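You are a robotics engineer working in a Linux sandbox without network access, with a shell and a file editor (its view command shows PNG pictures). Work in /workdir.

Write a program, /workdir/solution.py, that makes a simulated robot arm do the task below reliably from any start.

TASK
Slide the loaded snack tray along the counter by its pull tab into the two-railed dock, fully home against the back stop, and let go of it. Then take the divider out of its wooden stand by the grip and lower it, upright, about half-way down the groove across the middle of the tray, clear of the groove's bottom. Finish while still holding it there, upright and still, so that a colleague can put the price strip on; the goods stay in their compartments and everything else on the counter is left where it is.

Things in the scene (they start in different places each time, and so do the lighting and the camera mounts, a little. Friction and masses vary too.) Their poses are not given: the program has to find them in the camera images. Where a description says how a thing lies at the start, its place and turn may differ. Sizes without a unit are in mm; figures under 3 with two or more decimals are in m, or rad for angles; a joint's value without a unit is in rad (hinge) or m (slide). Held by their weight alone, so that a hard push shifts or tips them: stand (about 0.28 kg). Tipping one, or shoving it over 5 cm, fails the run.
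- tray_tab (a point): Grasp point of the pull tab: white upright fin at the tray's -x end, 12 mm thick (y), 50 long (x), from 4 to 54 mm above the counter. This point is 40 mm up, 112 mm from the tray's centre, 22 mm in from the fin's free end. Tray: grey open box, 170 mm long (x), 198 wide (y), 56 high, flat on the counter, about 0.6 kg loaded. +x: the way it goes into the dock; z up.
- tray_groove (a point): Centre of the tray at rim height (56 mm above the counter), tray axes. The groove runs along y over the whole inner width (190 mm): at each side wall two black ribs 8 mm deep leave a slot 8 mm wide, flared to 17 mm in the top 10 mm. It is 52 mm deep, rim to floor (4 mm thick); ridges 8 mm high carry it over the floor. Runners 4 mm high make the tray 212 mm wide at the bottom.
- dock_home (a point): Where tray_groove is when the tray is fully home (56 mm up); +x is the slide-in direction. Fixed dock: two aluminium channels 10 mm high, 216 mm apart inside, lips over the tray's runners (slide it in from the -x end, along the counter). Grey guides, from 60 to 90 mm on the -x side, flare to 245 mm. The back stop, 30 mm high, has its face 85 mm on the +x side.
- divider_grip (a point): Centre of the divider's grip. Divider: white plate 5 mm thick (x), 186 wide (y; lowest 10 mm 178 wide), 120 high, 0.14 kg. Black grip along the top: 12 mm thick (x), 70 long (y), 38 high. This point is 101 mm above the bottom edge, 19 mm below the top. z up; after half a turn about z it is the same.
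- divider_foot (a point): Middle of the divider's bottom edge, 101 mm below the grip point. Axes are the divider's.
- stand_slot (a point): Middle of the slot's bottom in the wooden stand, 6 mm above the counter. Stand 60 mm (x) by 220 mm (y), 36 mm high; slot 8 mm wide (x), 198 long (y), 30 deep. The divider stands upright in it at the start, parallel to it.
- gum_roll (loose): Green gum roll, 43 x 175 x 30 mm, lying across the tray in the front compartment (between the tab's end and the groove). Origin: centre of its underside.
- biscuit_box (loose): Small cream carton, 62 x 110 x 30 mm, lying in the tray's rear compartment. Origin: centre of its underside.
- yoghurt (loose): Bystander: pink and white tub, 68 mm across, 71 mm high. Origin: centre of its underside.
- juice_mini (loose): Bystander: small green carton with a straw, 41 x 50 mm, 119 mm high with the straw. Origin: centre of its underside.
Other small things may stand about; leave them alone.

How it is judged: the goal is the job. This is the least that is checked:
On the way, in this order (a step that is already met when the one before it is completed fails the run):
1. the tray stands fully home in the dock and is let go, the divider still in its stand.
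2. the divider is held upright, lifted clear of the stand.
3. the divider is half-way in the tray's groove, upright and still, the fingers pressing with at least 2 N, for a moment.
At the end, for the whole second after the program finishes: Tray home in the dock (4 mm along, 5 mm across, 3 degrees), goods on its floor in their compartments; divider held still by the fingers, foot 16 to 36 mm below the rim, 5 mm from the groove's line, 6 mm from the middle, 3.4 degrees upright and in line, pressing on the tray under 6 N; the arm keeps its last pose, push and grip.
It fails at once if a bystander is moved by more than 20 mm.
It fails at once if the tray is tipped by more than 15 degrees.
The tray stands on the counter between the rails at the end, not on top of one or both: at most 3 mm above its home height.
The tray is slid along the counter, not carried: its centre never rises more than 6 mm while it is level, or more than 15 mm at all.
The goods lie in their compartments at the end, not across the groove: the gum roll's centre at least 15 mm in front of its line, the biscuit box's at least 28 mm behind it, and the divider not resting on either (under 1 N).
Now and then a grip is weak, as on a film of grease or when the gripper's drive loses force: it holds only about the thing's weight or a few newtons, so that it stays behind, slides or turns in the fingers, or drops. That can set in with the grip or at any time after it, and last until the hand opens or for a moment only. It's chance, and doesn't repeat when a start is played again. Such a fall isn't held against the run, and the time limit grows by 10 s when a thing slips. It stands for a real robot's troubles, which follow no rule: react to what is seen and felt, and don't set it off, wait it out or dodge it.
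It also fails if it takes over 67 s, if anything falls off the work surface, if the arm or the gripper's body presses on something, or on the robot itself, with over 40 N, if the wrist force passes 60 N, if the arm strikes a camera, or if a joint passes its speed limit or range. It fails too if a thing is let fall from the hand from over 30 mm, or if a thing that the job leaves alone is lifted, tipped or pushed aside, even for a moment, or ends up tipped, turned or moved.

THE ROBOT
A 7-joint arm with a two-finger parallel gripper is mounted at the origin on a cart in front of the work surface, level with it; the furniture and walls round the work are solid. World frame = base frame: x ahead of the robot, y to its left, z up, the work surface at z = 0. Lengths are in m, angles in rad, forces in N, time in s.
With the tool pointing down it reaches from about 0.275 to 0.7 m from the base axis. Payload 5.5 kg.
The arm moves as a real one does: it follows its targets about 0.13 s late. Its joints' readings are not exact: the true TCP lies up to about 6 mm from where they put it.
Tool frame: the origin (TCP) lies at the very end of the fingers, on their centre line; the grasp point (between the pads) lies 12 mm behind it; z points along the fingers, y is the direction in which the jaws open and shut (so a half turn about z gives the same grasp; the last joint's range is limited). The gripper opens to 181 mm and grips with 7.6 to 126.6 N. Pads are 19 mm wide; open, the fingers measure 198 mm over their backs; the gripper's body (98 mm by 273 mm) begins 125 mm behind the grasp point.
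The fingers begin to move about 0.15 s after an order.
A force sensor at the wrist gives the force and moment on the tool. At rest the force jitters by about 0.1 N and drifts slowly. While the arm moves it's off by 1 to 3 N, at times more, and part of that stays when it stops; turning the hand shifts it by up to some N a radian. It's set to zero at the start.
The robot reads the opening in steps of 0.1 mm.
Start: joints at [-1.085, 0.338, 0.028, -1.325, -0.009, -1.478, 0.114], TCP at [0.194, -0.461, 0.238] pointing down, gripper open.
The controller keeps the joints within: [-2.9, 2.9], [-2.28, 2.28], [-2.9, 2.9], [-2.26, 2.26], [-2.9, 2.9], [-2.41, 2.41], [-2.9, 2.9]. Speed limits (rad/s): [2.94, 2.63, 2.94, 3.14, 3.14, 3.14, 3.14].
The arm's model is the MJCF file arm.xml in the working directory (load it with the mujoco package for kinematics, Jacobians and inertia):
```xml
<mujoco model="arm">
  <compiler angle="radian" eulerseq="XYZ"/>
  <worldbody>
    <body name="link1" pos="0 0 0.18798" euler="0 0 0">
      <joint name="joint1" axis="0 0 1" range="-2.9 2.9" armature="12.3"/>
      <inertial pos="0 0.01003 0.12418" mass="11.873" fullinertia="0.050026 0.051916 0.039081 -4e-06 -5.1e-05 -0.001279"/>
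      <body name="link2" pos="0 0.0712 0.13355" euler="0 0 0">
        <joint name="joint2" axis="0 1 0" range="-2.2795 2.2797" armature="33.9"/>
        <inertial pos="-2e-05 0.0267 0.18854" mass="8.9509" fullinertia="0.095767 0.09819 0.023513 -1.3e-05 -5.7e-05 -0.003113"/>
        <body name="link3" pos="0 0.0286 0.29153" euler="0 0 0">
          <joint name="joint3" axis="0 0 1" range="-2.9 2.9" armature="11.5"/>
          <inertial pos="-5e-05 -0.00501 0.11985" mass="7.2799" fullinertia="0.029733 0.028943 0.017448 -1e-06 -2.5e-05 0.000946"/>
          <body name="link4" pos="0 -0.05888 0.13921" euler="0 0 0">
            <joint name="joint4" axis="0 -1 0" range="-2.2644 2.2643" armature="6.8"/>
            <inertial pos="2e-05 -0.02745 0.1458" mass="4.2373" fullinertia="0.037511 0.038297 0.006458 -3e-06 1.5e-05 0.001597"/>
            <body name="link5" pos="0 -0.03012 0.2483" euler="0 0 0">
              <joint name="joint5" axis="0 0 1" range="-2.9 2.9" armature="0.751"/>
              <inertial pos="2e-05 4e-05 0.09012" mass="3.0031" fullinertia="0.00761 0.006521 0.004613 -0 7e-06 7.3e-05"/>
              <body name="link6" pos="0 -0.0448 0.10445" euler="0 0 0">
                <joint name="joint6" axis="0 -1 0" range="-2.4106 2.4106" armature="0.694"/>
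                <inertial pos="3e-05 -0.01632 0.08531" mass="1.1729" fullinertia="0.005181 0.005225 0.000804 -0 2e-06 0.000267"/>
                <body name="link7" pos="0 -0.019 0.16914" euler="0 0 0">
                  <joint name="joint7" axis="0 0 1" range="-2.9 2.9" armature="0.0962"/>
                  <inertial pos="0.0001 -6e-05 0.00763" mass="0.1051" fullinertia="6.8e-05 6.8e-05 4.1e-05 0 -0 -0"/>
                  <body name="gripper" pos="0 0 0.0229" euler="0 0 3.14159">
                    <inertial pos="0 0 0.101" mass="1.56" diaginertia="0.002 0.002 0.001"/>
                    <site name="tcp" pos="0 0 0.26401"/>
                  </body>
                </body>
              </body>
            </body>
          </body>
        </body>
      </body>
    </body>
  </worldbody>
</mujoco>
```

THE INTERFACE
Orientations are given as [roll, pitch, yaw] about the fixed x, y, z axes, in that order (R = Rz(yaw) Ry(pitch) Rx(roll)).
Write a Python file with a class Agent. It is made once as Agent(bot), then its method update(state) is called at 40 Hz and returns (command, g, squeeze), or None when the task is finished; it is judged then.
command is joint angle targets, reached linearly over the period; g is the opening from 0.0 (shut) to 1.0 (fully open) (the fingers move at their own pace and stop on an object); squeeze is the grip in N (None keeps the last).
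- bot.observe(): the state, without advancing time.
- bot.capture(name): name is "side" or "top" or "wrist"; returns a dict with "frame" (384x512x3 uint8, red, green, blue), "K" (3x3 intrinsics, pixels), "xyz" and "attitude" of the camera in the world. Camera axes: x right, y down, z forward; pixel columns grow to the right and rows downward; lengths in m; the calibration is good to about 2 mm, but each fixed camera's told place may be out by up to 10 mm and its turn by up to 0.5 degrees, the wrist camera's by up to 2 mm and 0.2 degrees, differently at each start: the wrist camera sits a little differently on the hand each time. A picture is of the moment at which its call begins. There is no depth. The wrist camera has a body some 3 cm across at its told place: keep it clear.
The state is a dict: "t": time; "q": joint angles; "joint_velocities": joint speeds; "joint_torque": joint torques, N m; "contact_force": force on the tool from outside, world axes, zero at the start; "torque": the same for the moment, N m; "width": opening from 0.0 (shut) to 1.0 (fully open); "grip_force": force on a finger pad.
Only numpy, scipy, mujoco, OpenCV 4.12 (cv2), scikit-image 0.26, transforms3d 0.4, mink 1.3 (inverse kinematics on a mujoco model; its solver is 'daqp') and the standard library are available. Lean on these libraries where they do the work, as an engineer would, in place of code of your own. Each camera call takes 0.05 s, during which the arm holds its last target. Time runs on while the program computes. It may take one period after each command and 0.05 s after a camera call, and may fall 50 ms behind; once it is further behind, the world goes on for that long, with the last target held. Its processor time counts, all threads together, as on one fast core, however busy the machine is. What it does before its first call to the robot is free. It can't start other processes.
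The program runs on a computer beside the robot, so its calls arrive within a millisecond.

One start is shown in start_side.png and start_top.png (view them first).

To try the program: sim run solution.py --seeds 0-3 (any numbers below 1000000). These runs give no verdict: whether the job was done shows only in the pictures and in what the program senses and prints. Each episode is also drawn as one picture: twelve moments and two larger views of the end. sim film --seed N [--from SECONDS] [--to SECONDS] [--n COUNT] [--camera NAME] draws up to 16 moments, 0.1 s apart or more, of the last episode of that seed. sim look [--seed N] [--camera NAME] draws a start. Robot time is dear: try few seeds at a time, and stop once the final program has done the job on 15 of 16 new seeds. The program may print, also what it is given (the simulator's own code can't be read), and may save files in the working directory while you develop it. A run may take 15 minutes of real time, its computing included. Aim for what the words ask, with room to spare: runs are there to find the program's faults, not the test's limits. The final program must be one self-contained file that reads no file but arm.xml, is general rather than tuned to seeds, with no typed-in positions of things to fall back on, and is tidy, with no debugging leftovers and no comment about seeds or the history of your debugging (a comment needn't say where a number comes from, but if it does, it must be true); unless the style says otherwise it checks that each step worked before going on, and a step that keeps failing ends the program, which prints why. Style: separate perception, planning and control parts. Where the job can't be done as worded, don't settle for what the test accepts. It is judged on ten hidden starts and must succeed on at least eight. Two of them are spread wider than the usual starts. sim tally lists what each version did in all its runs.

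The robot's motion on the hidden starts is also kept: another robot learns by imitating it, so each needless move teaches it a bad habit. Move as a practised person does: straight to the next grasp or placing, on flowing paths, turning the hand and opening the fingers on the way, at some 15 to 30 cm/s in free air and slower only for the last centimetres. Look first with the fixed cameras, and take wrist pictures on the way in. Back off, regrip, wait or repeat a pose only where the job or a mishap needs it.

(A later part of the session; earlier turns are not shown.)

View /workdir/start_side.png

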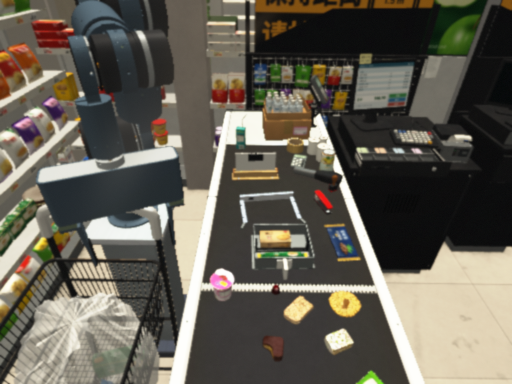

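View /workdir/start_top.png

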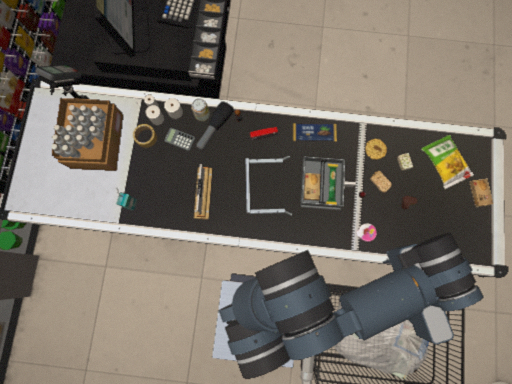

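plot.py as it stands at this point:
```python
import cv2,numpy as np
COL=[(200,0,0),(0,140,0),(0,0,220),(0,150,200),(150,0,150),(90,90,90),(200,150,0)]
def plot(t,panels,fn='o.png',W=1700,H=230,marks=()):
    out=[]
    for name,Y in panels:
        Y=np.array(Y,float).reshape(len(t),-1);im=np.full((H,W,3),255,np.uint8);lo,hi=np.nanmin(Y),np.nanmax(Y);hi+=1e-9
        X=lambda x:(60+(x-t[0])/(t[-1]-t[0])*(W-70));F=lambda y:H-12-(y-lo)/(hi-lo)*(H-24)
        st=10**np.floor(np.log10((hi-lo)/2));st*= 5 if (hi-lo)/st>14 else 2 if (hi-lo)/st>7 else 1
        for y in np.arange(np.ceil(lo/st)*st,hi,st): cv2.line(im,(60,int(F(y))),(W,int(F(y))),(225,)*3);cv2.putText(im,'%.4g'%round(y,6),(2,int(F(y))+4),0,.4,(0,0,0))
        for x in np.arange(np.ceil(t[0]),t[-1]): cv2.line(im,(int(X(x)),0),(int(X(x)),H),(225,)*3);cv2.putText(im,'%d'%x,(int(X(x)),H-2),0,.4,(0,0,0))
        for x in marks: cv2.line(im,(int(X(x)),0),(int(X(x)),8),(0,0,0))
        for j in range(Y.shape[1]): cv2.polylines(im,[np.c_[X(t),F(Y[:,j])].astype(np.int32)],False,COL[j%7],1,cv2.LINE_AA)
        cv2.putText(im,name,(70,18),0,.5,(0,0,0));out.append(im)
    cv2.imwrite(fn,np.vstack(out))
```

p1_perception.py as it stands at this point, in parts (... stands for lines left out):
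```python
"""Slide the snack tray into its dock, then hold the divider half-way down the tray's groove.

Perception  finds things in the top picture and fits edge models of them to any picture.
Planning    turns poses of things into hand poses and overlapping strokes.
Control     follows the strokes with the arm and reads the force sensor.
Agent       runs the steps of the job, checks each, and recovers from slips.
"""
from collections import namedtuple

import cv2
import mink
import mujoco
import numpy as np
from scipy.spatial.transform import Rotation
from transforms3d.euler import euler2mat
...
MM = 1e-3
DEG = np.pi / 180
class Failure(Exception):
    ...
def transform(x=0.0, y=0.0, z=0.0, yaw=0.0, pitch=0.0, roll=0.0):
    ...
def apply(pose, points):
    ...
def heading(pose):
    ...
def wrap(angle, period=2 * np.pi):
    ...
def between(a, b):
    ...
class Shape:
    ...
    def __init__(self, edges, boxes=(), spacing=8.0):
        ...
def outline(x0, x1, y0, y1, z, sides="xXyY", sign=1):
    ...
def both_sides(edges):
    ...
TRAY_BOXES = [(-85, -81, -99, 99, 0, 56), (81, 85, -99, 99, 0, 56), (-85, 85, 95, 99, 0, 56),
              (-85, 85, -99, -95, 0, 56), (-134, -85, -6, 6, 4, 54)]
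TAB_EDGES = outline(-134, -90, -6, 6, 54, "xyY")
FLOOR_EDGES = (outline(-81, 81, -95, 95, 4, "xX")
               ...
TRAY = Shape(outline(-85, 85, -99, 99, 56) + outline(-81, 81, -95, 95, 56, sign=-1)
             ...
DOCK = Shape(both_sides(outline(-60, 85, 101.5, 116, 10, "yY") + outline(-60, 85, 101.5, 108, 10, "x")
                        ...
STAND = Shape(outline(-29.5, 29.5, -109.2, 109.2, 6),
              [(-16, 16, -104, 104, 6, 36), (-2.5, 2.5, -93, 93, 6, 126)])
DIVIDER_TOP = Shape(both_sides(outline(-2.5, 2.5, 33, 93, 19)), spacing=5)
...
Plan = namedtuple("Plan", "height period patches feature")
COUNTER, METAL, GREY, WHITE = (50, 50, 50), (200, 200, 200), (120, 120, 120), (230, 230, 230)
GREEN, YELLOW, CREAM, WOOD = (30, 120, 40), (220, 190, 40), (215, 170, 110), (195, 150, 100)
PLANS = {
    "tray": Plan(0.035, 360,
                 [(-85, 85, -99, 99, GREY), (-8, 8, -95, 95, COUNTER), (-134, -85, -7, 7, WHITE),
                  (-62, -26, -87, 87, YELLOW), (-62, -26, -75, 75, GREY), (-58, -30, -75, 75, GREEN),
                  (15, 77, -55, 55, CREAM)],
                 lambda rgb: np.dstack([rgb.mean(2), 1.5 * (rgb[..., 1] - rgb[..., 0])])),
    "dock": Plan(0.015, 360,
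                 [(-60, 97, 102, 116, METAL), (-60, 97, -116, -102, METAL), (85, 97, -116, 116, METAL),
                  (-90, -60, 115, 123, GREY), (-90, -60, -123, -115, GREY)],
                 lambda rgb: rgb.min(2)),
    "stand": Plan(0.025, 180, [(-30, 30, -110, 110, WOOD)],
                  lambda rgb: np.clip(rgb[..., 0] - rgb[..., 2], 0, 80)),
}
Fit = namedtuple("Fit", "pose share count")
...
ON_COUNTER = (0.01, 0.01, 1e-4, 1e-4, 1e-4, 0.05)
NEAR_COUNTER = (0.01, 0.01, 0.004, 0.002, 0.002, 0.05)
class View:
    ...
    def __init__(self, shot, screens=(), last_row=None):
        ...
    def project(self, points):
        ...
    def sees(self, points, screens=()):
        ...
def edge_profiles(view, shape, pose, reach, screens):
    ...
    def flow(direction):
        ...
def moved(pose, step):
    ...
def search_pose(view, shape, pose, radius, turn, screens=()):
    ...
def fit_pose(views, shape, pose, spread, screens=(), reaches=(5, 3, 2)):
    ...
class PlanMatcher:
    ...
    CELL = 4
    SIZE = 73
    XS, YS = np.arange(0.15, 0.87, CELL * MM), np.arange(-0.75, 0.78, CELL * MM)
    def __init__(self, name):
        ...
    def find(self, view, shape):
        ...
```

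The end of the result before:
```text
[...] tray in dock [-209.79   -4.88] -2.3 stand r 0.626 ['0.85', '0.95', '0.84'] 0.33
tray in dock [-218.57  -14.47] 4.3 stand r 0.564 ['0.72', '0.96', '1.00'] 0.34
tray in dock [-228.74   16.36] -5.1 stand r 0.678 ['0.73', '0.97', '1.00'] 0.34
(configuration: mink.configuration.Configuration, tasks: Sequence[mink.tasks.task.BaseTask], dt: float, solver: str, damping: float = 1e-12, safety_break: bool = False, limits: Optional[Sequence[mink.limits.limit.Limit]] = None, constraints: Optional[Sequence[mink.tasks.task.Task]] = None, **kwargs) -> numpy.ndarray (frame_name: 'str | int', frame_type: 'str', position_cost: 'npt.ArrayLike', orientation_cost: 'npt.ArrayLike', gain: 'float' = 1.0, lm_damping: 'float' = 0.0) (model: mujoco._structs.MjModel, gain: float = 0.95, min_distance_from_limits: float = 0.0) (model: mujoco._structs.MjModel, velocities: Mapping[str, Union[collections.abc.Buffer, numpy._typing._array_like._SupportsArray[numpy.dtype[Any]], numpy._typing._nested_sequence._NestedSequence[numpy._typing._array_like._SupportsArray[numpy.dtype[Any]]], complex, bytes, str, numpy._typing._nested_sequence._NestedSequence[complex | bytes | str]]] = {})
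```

```bash
cd /workdir; cat > p2_rest.py <<'E'


class Scene:
    """What is known of the things, in the frame the arm's joint readings define."""

    def __init__(self):
        self.matchers = {name: PlanMatcher(name) for name in PLANS}
        self.tray = self.dock = self.stand = self.divider = None
        self.camera_offset = 0.0   # wrist camera's mounting error along the jaws

    def survey(self, view):
        self.tray = self.matchers["tray"].find(view, TRAY)
        self.dock = self.matchers["dock"].find(view, DOCK)
        self.stand = self.matchers["stand"].find(view, STAND)
        if abs(heading(between(self.dock, self.stand))) > 90 * DEG:
            self.stand = self.stand @ transform(yaw=np.pi)
        self.surveyed = self.tray, self.dock, self.stand

    def anchor(self):
        """Cancel the top camera's error, now that the wrist camera has seen the unmoved tray."""
        tray, dock, stand = self.surveyed
        self.dock = level(self.tray) @ between(tray, dock)
        self.stand = level(self.tray) @ between(tray, stand)
        self.divider = self.stand @ transform(z=STAND_FLOOR + FOOT)

    def wrist_view(self, shot, hand, opening):
        inner = opening / 2 - 1 * MM
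        finger = np.array([[(-0.012, 0.012), (inner, inner + 0.014), (-0.001, 0.06)],
                           [(-0.016, 0.016), (inner, inner + 0.024), (0.06, 0.14)]])
        other = finger.copy()
        other[:, 1] = -finger[:, 1, ::-1]
        view = View(shot, [(hand, np.vstack([finger, other]))], last_row=264)
        view.pose[:3, 3] += hand[:3, 1] * self.camera_offset
        return view

    @staticmethod
    def locate(view, shape, guess, radius, turn, spread=NEAR_COUNTER, least=40, screens=()):
        """The thing's pose near the guess, or None when too little of it is recognised."""
        if radius:
            guess = search_pose(view, shape, guess, radius, turn, screens)
        fit = fit_pose([view], shape, guess, spread, screens)
        return fit.pose if fit.share > 0.55 and fit.count >= least else None


# ======================================================================================
# Planning
# ======================================================================================
# The hand's frame sits at the TCP with z up along the hand, x towards the wrist camera and
# y along the jaws. A hand pose is planned as (x, y, z, yaw, pitch).

PAD = 12 * MM            # grasp point behind the TCP
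FOOT = 101 * MM          # divider's bottom edge below its grip point
RIM = 56 * MM
TRAY_FLOOR = 4 * MM
STAND_FLOOR = 6 * MM
STAND_TOP = 36 * MM
HALF_WAY = 26 * MM       # foot below the rim
GUIDE_TIPS = -175 * MM   # tray's place in the dock's frame when its nose reaches the guides

HAND_ON_TRAY = transform(x=-112 * MM, z=40 * MM - PAD)
HAND_ON_DIVIDER = transform(z=-PAD - 3 * MM, yaw=-np.pi / 2)

FREE_SPEED = 0.28
CARRY_SPEED = 0.22
SLIDE_SPEED = 0.12
CREEP_SPEED = 0.012
TURN_SPEED = 1.7

LEVEL = np.array([1, 1, 0, 1, 1])
HEIGHT = np.array([0, 0, 1, 0, 0])


def hand_goal(hand):
    """Planning coordinates of a hand pose; the yaw is the one the last joint can reach."""
    x, y, z = hand[:3, 3]
    azimuth = np.arctan2(y, x)
    return np.array([x, y, z, azimuth + wrap(heading(hand) - azimuth), -np.arcsin(hand[2, 0])])


def hand_for_foot(seat, foot_height, held):
    """Hand goal that stands the held divider upright, its foot at a height above the seat's origin."""
    goal = hand_goal(seat @ transform(z=foot_height + FOOT) @ np.linalg.inv(held))
    foot = apply(transform(*goal) @ held, np.array([0, 0, -FOOT]))
    goal[:3] += apply(seat, np.array([0, 0, foot_height])) - foot
    return goal


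def travel_time(delta, speed, ramp):
    """Duration of a stroke that cruises at `speed` between two ramps."""
    return ramp + max(ramp, np.linalg.norm(delta[:3]) / speed, np.abs(delta[3:]).max() / TURN_SPEED)


class Path:
    """The hand's path as a sum of smooth strokes. Overlapping strokes round the corners,
    and a stroke added on the way corrects the aim without a stop."""

    def __init__(self, pose):
        self.restart(pose)

    def restart(self, pose):
        self.origin, self.strokes, self.clock = np.array(pose, float), [], 0.0

    @property
    def goal(self):
        return self.origin + sum(stroke[0] for stroke in self.strokes)

    @property
    def time_left(self):
        return max((start + duration for _, start, duration, _ in self.strokes), default=0.0) - self.clock

    def add(self, delta, duration, delay=0.0, ramp=None):
        self.strokes.append((np.array(delta, float), self.clock + delay, duration, ramp or duration / 2))

    def aim(self, goal, duration, delay=0.0, ramp=None, axes=1):
        self.add((goal - self.goal) * axes, duration, delay, ramp)

    def pose(self, ahead=0.0):
        def run_up(t, ramp):
            t = max(t, 0.0)
            return t - ramp / 2 if t > ramp else t / 2 - ramp / (2 * np.pi) * np.sin(np.pi * t / ramp)

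        pose = self.origin.copy()
        for delta, start, duration, ramp in self.strokes:
            t, span = self.clock + ahead - start, duration - ramp
            pose += delta * (run_up(t, ramp) - run_up(t - span, ramp)) / span
        return pose

    def brake(self, duration=0.15):
        """Drop what is planned and come to rest."""
        pose, velocity = self.pose(), (self.pose(0.01) - self.pose()) / 0.01
        self.restart(pose - velocity * duration / 2)
        self.add(velocity * duration, 2 * duration, -duration)


# ======================================================================================
# Control
# ======================================================================================

PERIOD = 0.025
LAG = 0.13
FULL_OPENING = 181 * MM
FLIP = transform(roll=np.pi)


class Arm:
    """Turns hand poses into joint targets, and readings into the hand's pose and load."""

    SPEED_LIMITS = np.array([2.94, 2.63, 2.94, 3.14, 3.14, 3.14, 3.14])
    BREAKAWAY = np.array([0.5, 3.0, 0.0, 3.5, 0.0, 2.5, 0.0]) * 1e-3   # target lead that frees a joint, rad

    def __init__(self):
        self.model = mujoco.MjModel.from_xml_path("arm.xml")
        self.model.jnt_range[3, 1] = -0.3   # keeps the elbow bent at long reach
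        self.measured = mink.Configuration(self.model)
        self.planned = mink.Configuration(self.model)
        self.reach = mink.FrameTask("tcp", "site", position_cost=1.0, orientation_cost=0.3, lm_damping=1.0)
        self.posture = mink.PostureTask(self.model, cost=np.array([0, 0, 0.02, 0, 0, 0, 0]))
        speeds = {f"joint{i + 1}": 0.8 * limit for i, limit in enumerate(self.SPEED_LIMITS)}
        self.limits = [mink.ConfigurationLimit(self.model, min_distance_from_limits=0.02),
                       mink.VelocityLimit(self.model, speeds)]
        self.history = deque(maxlen=16)
        self.direction, self.kick, self.trim = np.zeros((3, 7))
        self.raw_force, self.force_zero = np.zeros((2, 3))

    def sense(self, state):
        self.time, self.q = state["t"], np.array(state["q"])
        self.opening, self.grip_force = state["width"] * FULL_OPENING, state["grip_force"]
        self.raw_force += 0.5 * (np.array(state["contact_force"]) - self.raw_force)
        self.measured.update(self.q)
        self.hand = self.measured.get_transform_frame_to_world("tcp", "site").as_matrix() @ FLIP
        if not self.history:
            self.planned.update(self.q)
            self.posture.set_target(self.q)
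            self.history.append((self.time, self.q))

    @property
    def force(self):
        return self.raw_force - self.force_zero

    def tare(self):
        self.force_zero = self.raw_force.copy()

    def joint_target(self, pose, span):
        """Joint target for a hand pose that lies `span` further along the path than the last."""
        before = self.planned.q
        self.reach.set_target(mink.SE3.from_matrix(transform(*pose) @ FLIP))
        for _ in range(2):
            velocity = mink.solve_ik(self.planned, [self.reach, self.posture], span, "daqp", 1e-6, limits=self.limits)
            self.planned.integrate_inplace(velocity, span)
        target = self.planned.q
        self.history.append((self.time + PERIOD, target))
        return target + self.friction_lead(target - before)

    def friction_lead(self, step):
        """Joints stick when they turn round: push them through, and trim what error is left."""
        direction = np.clip(self.direction + step / 4e-4, -1, 1)
        self.kick = 0.92 * self.kick + self.BREAKAWAY * (direction - self.direction)
        self.direction = direction
        times, targets = zip(*self.history)
        due = [np.interp(self.time - LAG, times, joint) for joint in np.transpose(targets)]
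        self.trim += 0.2 * (np.clip(due - self.q, -0.006, 0.006) - self.trim)
        return self.kick + self.trim


def give_way(force, slack, mobility):
    """Step that yields to the part of a force beyond `slack`; mobility is in m/s per N."""
    return np.clip((force - np.clip(force, -slack, slack)) * mobility, -0.02, 0.02) * PERIOD


# ======================================================================================
# The job
# ======================================================================================

OPEN = 44 * MM
TAB_SQUEEZE = 30.0
DIVIDER_SQUEEZE = 50.0
ATTEMPTS = 4


class Agent:
    def __init__(self, bot):
        self.bot, self.scene, self.arm = bot, Scene(), Arm()
        self.arm.sense(bot.observe())
        self.path = Path(hand_goal(self.arm.hand))
        self.opening, self.squeeze = FULL_OPENING, TAB_SQUEEZE
        self.steps = self.job()

    def update(self, state):
        self.arm.sense(state)
        try:
            return next(self.steps, None)
        except Failure as reason:
            print(f"stopped: {reason}")
            return None

    def job(self):
        self.scene.survey(View(self.bot.capture("top")))
        self.arm.sense(self.bot.observe())
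        yield from self.dock_tray()
        yield from self.place_divider()

    def report(self, text):
        print(f"{self.arm.time:5.1f} s: {text}")

    # ---- basic actions ----

    def tick(self, span=PERIOD):
        self.path.clock += span
        target = self.arm.joint_target(self.path.pose(), max(span, PERIOD))
        yield target, self.opening / FULL_OPENING, self.squeeze

    def wait(self, duration):
        for _ in range(round(duration / PERIOD)):
            yield from self.tick()

    def until(self, time_left=0.0):
        """Follow the path until that much of it is left; a negative time lets the arm catch up."""
        yield from self.wait(self.path.time_left - time_left)

    def look(self, camera="wrist"):
        """Take a picture on the move. The target stands still meanwhile, so it takes a
        double step before and after, which keeps the arm's speed even."""
        yield from self.tick(2 * PERIOD)
        hand, shot = self.arm.hand, self.bot.capture(camera)
        view = self.scene.wrist_view(shot, hand, self.arm.opening) if camera == "wrist" else View(shot)
        self.arm.sense(self.bot.observe())
        yield from self.tick(2 * PERIOD)
        return view, hand

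    def close(self, squeeze):
        """Shut the fingers; True when they have met something 12 mm thick, as tab and grip are."""
        self.opening, self.squeeze = 0.0, squeeze
        yield from self.wait(0.2)
        self.arm.tare()
        for _ in range(40):
            opening = self.arm.opening
            yield from self.tick()
            if self.arm.grip_force > 0.6 * squeeze and abs(self.arm.opening - opening) < 0.3 * MM:
                break
        return 9 * MM < self.arm.opening < 15 * MM

    def release(self):
        self.opening = OPEN
        for _ in range(40):
            yield from self.tick()
            if self.arm.opening > 20 * MM:
                return
        raise Failure("the fingers do not open")

    # ---- the tray ----

    def dock_tray(self):
        yield from self.approach_tab()
        for _ in range(ATTEMPTS):
            home = (yield from self.close(TAB_SQUEEZE)) and (yield from self.slide_tray())
            yield from self.release()
            if home:
                return
            yield from self.return_to_tab()
        raise Failure("the tray will not go home")

    def see_tray(self, radius, turn=4 * DEG, guess=None):
        """Update the tray's pose from a wrist picture; returns it in the hand's frame, or None."""
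        view, hand = yield from self.look()
        tray = self.scene.locate(view, TRAY, self.scene.tray if guess is None else hand @ guess, radius, turn)
        if tray is None:
            return None
        self.scene.tray = level(tray)
        return between(hand, self.scene.tray)

    def approach_tab(self):
        """Swing over to the tab and down beside it, correcting the aim from two pictures."""
        path, scene = self.path, self.scene
        self.opening = OPEN
        goal = hand_goal(scene.tray @ HAND_ON_TRAY)
        swing = travel_time((goal - path.goal) * LEVEL, FREE_SPEED, 0.6)
        path.aim(goal, swing, ramp=0.6, axes=LEVEL)
        path.aim(goal + 0.085 * HEIGHT, 1.1, swing - 1.1)
        path.aim(goal, 1.0, swing - 0.4)
        seen = False
        for time_left, radius in ((1.05, 24 * MM), (0.6, 12 * MM)):
            yield from self.until(time_left)
            if (yield from self.see_tray(radius if seen else 24 * MM)) is not None:
                seen = True
                path.aim(hand_goal(scene.tray @ HAND_ON_TRAY), 0.45)
        if not seen:
            path.brake()
            yield from self.return_to_tab()
        scene.anchor()
        yield from self.until(0.1)

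    def return_to_tab(self):
        """With open fingers near the tab, look again and move to its grasp point."""
        for _ in range(ATTEMPTS):
            if (yield from self.see_tray(24 * MM, 10 * DEG)) is not None:
                goal = hand_goal(self.scene.tray @ HAND_ON_TRAY)
                self.path.aim(goal, travel_time(goal - self.path.goal, 0.1, 0.25), ramp=0.25)
                return (yield from self.until())
        raise Failure("the wrist camera does not find the tray")

    def slide_tray(self):
        """Line the tray up and push it to the back stop. False if it has to be gripped anew."""
        path, scene, arm = self.path, self.scene, self.arm
        along, across = (np.r_[scene.dock[:2, axis], 0, 0, 0] for axis in (0, 1))
        held = yield from self.see_tray(0)
        if held is None:
            return False
        centring = -apply(held, HAND_ON_TRAY[:3, 3])[1]

        start = between(scene.dock, scene.tray)
        home = hand_goal(scene.dock @ np.linalg.inv(held))
        delta = (home - path.goal) * (1, 1, 0, 1, 0)
        distance = delta @ along
        delay = 0.0
        if start[0, 3] < GUIDE_TIPS:
            shift = delta - distance * along
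            lining_up = travel_time(shift * (1, 1, 0, 4, 0), 0.06, 0.35)
            path.add(shift + 0.5 * MM * HEIGHT, lining_up, ramp=0.35)
            delay = max(0.0, lining_up - 0.35 - (GUIDE_TIPS - start[0, 3]) / SLIDE_SPEED)
        push = max(distance - 8 * MM, 0.0) * along
        pushing = travel_time(push, SLIDE_SPEED, 0.5)
        path.add(push, pushing, delay, 0.5)
        path.add(18 * MM * along, 0.2 + 18 * MM / CREEP_SPEED, max(0.0, delay + pushing - 0.35), 0.2)

        next_look = arm.time + 0.55
        while path.time_left > -LAG:
            force = np.r_[arm.force, 0, 0]
            to_go = (home[:2] - arm.hand[:2, 3]) @ along[:2]
            if -force @ along > (9.0 if to_go < 10 * MM else 16.0):
                break
            if to_go < -GUIDE_TIPS:
                path.origin += across * give_way(force @ across, 2.5, 1.5 * MM)
            path.origin += HEIGHT * give_way(arm.force[2], 2.5, 0.4 * MM)
            if arm.time > next_look and to_go > 20 * MM:
                next_look = arm.time + 0.45
                now = yield from self.see_tray(12 * MM, guess=held)
                if self.tray_slipped(held, now):
                    path.brake()
                    yield from self.until(-LAG)
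                    return False
            else:
                yield from self.tick()

        blocked = path.time_left > -LAG
        path.restart(hand_goal(arm.hand) * (1, 1, 1, 1, 0))
        now = yield from self.see_tray(12 * MM, guess=held)
        short = -between(scene.dock, scene.tray)[0, 3]
        self.report(f"DBG blocked {blocked} short {short / MM:.1f} {between(scene.dock, scene.tray)[1, 3] / MM:.1f} {heading(between(scene.dock, scene.tray)) / DEG:.1f} centring {centring / MM:.1f}")
        if now is not None and blocked and short < 6 * MM:
            scene.camera_offset += centring
            self.report("the tray is against the back stop")
            return True
        if blocked and not self.tray_slipped(held, now):
            self.report("the tray has jammed; drawing it back")
            path.add(-15 * MM * along, 0.6)
            yield from self.until(-LAG)
        return False

    def tray_slipped(self, held, now):
        if now is not None:
            change = between(held, now)
            self.report(f"DBG tray change {np.round(change[:3, 3] / MM, 1)} {heading(change) / DEG:.1f}")
            if abs(change[0, 3]) < 4 * MM and abs(heading(change)) < 2.5 * DEG:
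                return False
        self.report("the tab has slipped in the fingers")
        return True

    # ---- the divider ----

    def place_divider(self):
        path, scene, arm = self.path, self.scene, self.arm
        goal = hand_goal(scene.divider @ HAND_ON_DIVIDER)
        swing = travel_time((goal - path.goal) * LEVEL, FREE_SPEED, 0.6)
        path.aim(goal + 0.065 * HEIGHT, 1.0, axes=HEIGHT)
        path.aim(goal, swing, 0.25, 0.6, LEVEL)
        path.aim(goal, 0.85, 0.25 + swing - 0.25)
        yield from self.wait(1.15)
        view, hand = yield from self.look()
        tray = scene.locate(view, TRAY, scene.tray, 8 * MM, 2 * DEG)
        dock = scene.locate(view, DOCK, scene.dock, 8 * MM, 2 * DEG, least=20, screens=[(scene.tray, TRAY.boxes)])
        if tray is not None and dock is not None:
            r = between(dock, tray)
            self.report(f"DBG home {np.round(r[:3, 3] / MM, 1)} {heading(r) / DEG:.1f}")
        for time_left in (1.05, 0.62):
            yield from self.until(time_left)
            view, hand = yield from self.look()
            stand = scene.locate(view, STAND, scene.stand, 16 * MM, 3 * DEG, least=25)
            if stand is not None:
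                scene.stand = level(stand)
                scene.divider = scene.stand @ transform(z=STAND_FLOOR + FOOT)
                d = scene.locate(view, DIVIDER_TOP, scene.divider, 8 * MM, 1 * DEG, (0.004, 0.006, 0.001, 0.003, 0.001, 0.02), 15)
                self.report(f"DBG stand {np.round(stand[:3, 3] / MM, 1)} {None if d is None else np.round(between(scene.divider, d)[:3, 3] / MM, 1)}")
                if d is not None:
                    scene.divider = level(d)
                path.aim(hand_goal(scene.divider @ HAND_ON_DIVIDER), 0.45)
        yield from self.until(0.1)
        ok = yield from self.close(DIVIDER_SQUEEZE)
        held = np.linalg.inv(HAND_ON_DIVIDER)

        def see():
            view, hand = yield from self.look()
            fit = fit_pose([view], DIVIDER_TOP, hand @ held, (0.003, 0.003, 0.001, 0.002, 0.001, 0.005))
            h = between(hand, fit.pose)
            self.report(f"DBG held {np.round(h[:3, 3] / MM, 1)} {heading(h) / DEG:.2f} {fit.share:.2f} {fit.count}")
            return view, hand, h
        _, _, held = yield from see()
        above = hand_for_foot(scene.tray, RIM + 22 * MM, held)
        swing = travel_time((above - path.goal) * LEVEL, CARRY_SPEED, 0.55)
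        path.aim(above, 0.95, axes=HEIGHT)
        path.aim(above, swing, 0.5, 0.55, LEVEL)
        yield from self.wait(0.35)
        yield from see()
        yield from self.wait(0.4)
        yield from see()
        for time_left in (0.6, 0.15):
            yield from self.until(time_left)
            view, hand, h = yield from see()
            tray = scene.locate(view, TRAY, scene.tray, 8 * MM, 2 * DEG, screens=[(hand @ held, np.array([[(-.004, .004), (-.094, .094), (-.101, .02)]]))])
            if tray is not None:
                self.report(f"DBG tray moved {np.round(between(scene.tray, tray)[:3, 3] / MM, 1)} {heading(between(scene.tray, tray)) / DEG:.2f}")
                scene.tray = level(tray)
                path.aim(hand_for_foot(scene.tray, RIM + 22 * MM, held), 0.3)
        path.aim(hand_for_foot(scene.tray, RIM - HALF_WAY, held), 1.2, ramp=0.4)
        yield from self.look("side")
        yield from self.wait(0.2)
        arm.tare()
        while path.time_left > -0.3:
            path.origin[:2] += give_way(arm.force[:2], 1.5, 1.0 * MM)
            if arm.force[2] > 8:
                path.restart(hand_goal(arm.hand))
                self.report("DBG blocked")
                break
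            yield from self.tick()
        view, hand, h = yield from see()
        yield from self.look("side")
        tray = scene.locate(view, TRAY, scene.tray, 0, 0)
        self.report(f"DBG final {np.round(between(tray, hand @ held @ transform(z=-FOOT))[:3, 3] / MM, 1)} F {np.round(arm.force, 1)}")
E
python - <<'E'
s=open('p1_perception.py').read()
s=s.replace('import namedtuple','import deque, namedtuple').replace('''def wrap(''','''def level(pose):
    return transform(*pose[:3, 3], heading(pose))


def wrap(''')
open('p1_perception.py','w').write(s)
E
cat > tail.py <<'E'


import pickle as _pk, time as _tm
_A = Agent
class _Bot:
    def __init__(s, b): s.b, s.pics = b, []
    def observe(s): return s.b.observe()
    def capture(s, n):
        st = s.b.observe(); c = s.b.capture(n); s.pics.append(dict(c, name=n, state=st)); return c
class Agent(_A):
    def __init__(s, bot):
        s.log = []; s.fn = 'data/run_%d.pkl' % _tm.time_ns(); super().__init__(_Bot(bot))
    def update(s, st):
        r = None
        try:
            r = super().update(st)
        finally:
            s.log.append((st, r, s.path.pose(), s.arm.hand, s.arm.force, s.arm.time, s.arm.planned.q))
            if r is None:
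                print(s.fn); _pk.dump(dict(log=s.log, pics=s.bot.pics, scene={k: getattr(s.scene, k) for k in ('tray', 'dock', 'stand', 'divider', 'camera_offset')}), open(s.fn, 'wb'))
        return r
E
cat > build.sh <<'E'
cat p1_perception.py p2_rest.py > solution.py; cat solution.py tail.py > dev.py
E
cat > show.py <<'E'
import pickle,glob,sys,numpy as np,mujoco
from plot import plot
from solution import *
f=sys.argv[1] if len(sys.argv)>1 and 'pkl' in sys.argv[1] else sorted(glob.glob('data/run_*.pkl'))[int(sys.argv[1]) if len(sys.argv)>1 else -1]
d=pickle.load(open(f,'rb'));L=d['log'][:-1]
t=np.array([l[5] for l in L]);ts=np.array([l[0]['t'] for l in L]);P=np.array([l[2] for l in L]);H=np.array([l[3][:3,3] for l in L])
R=np.array([np.interp(t-0.127,t+.025,P[:,j]) for j in range(3)]).T
Rd=d['scene']['dock'][:3,:3]
plot(t,[('xyz',H),('speed',np.linalg.norm(np.gradient(H,t,axis=0),axis=1)),('err dock frame',np.clip((H-R)@Rd*1e3,-5,5)),('F dock frame',np.array([l[4] for l in L])@Rd),('M',np.array([l[0]['torque'] for l in L])@Rd),('width grip',[(min(l[0]['width']*181,60),l[0]['grip_force']) for l in L]),('qd',[l[0]['joint_velocities'] for l in L])],marks=[c['state']['t'] for c in d['pics']],H=210)
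ims=[c['frame'][:280].copy() for c in d['pics']]
for im,c in zip(ims,d['pics']): cv2.putText(im,'%.2f'%c['state']['t'],(5,20),0,.6,(255,0,0),2)
ims+=[ims[0]*0]*(-len(ims)%4)
cv2.imwrite('o2.png',np.vstack([np.hstack(ims[i:i+4]) for i in range(0,len(ims),4)])[...,::-1])
E
sh build.sh; sim run dev.py --seeds 3 && python show.py
```

```text
seed 3: ran (14.81 s, 0.33 s of it while the program computed)
  peaks (forces smoothed over 0.04 s; joint_speed as a share of its limit): {'wrist_N': 16.77, 'joint_speed': 0.71}
  printed:
      4.3 s: DBG tray change [-0.  -0.1 -0.4] -0.1
      4.7 s: DBG tray change [-0.  -0.1 -0.3] -0.0
      5.2 s: DBG tray change [-0.  -0.1 -0.1] -0.0
      5.7 s: DBG tray change [-0.  -0.1 -0.1] -0.0
      6.6 s: DBG blocked True short 0.6 0.2 0.2 centring -0.1
      6.6 s: the tray is against the back stop
      8.1 s: DBG home [-0.9 -0.6 -1.8] 0.2
      8.5 s: DBG stand [524.  300.2  -3.3] [ 0.6 -0.   0.2]
      8.9 s: DBG stand [524.4 300.2  -3.1] [0.6 0.5 0.6]
      9.8 s: DBG held [-0.5 -0.2 15.1] 90.02 0.93 28
     10.3 s: DBG held [-1. -0. 15.] 89.99 0.90 27
     10.8 s: DBG held [-3.  -0.9 15.1] 90.07 0.43 13
     11.4 s: DBG held [-0.5 -0.8 15.1] 90.04 0.23 7
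     11.4 s: DBG tray moved [-0.5  0.3  0.3] -0.16
     11.8 s: DBG held [-0.5 -0.9 15.1] 90.10 0.37 11
     11.8 s: DBG tray moved [ 0.2 -0.1  0.6] 0.07
     13.4 s: DBG held [-0.5  1.8 14.9] 90.04 0.70 21
     13.5 s: DBG final [-0.7 -0.  29.8] F [ 0.3 -0.  -0.4]
    data/run_1799218086448333600.pkl
seed 3 drawn, picture: /workdir/pics/film_15_3.png
1 run
```

View /workdir/o.png

View /workdir/o2.png

View /workdir/pics/film_15_3.png

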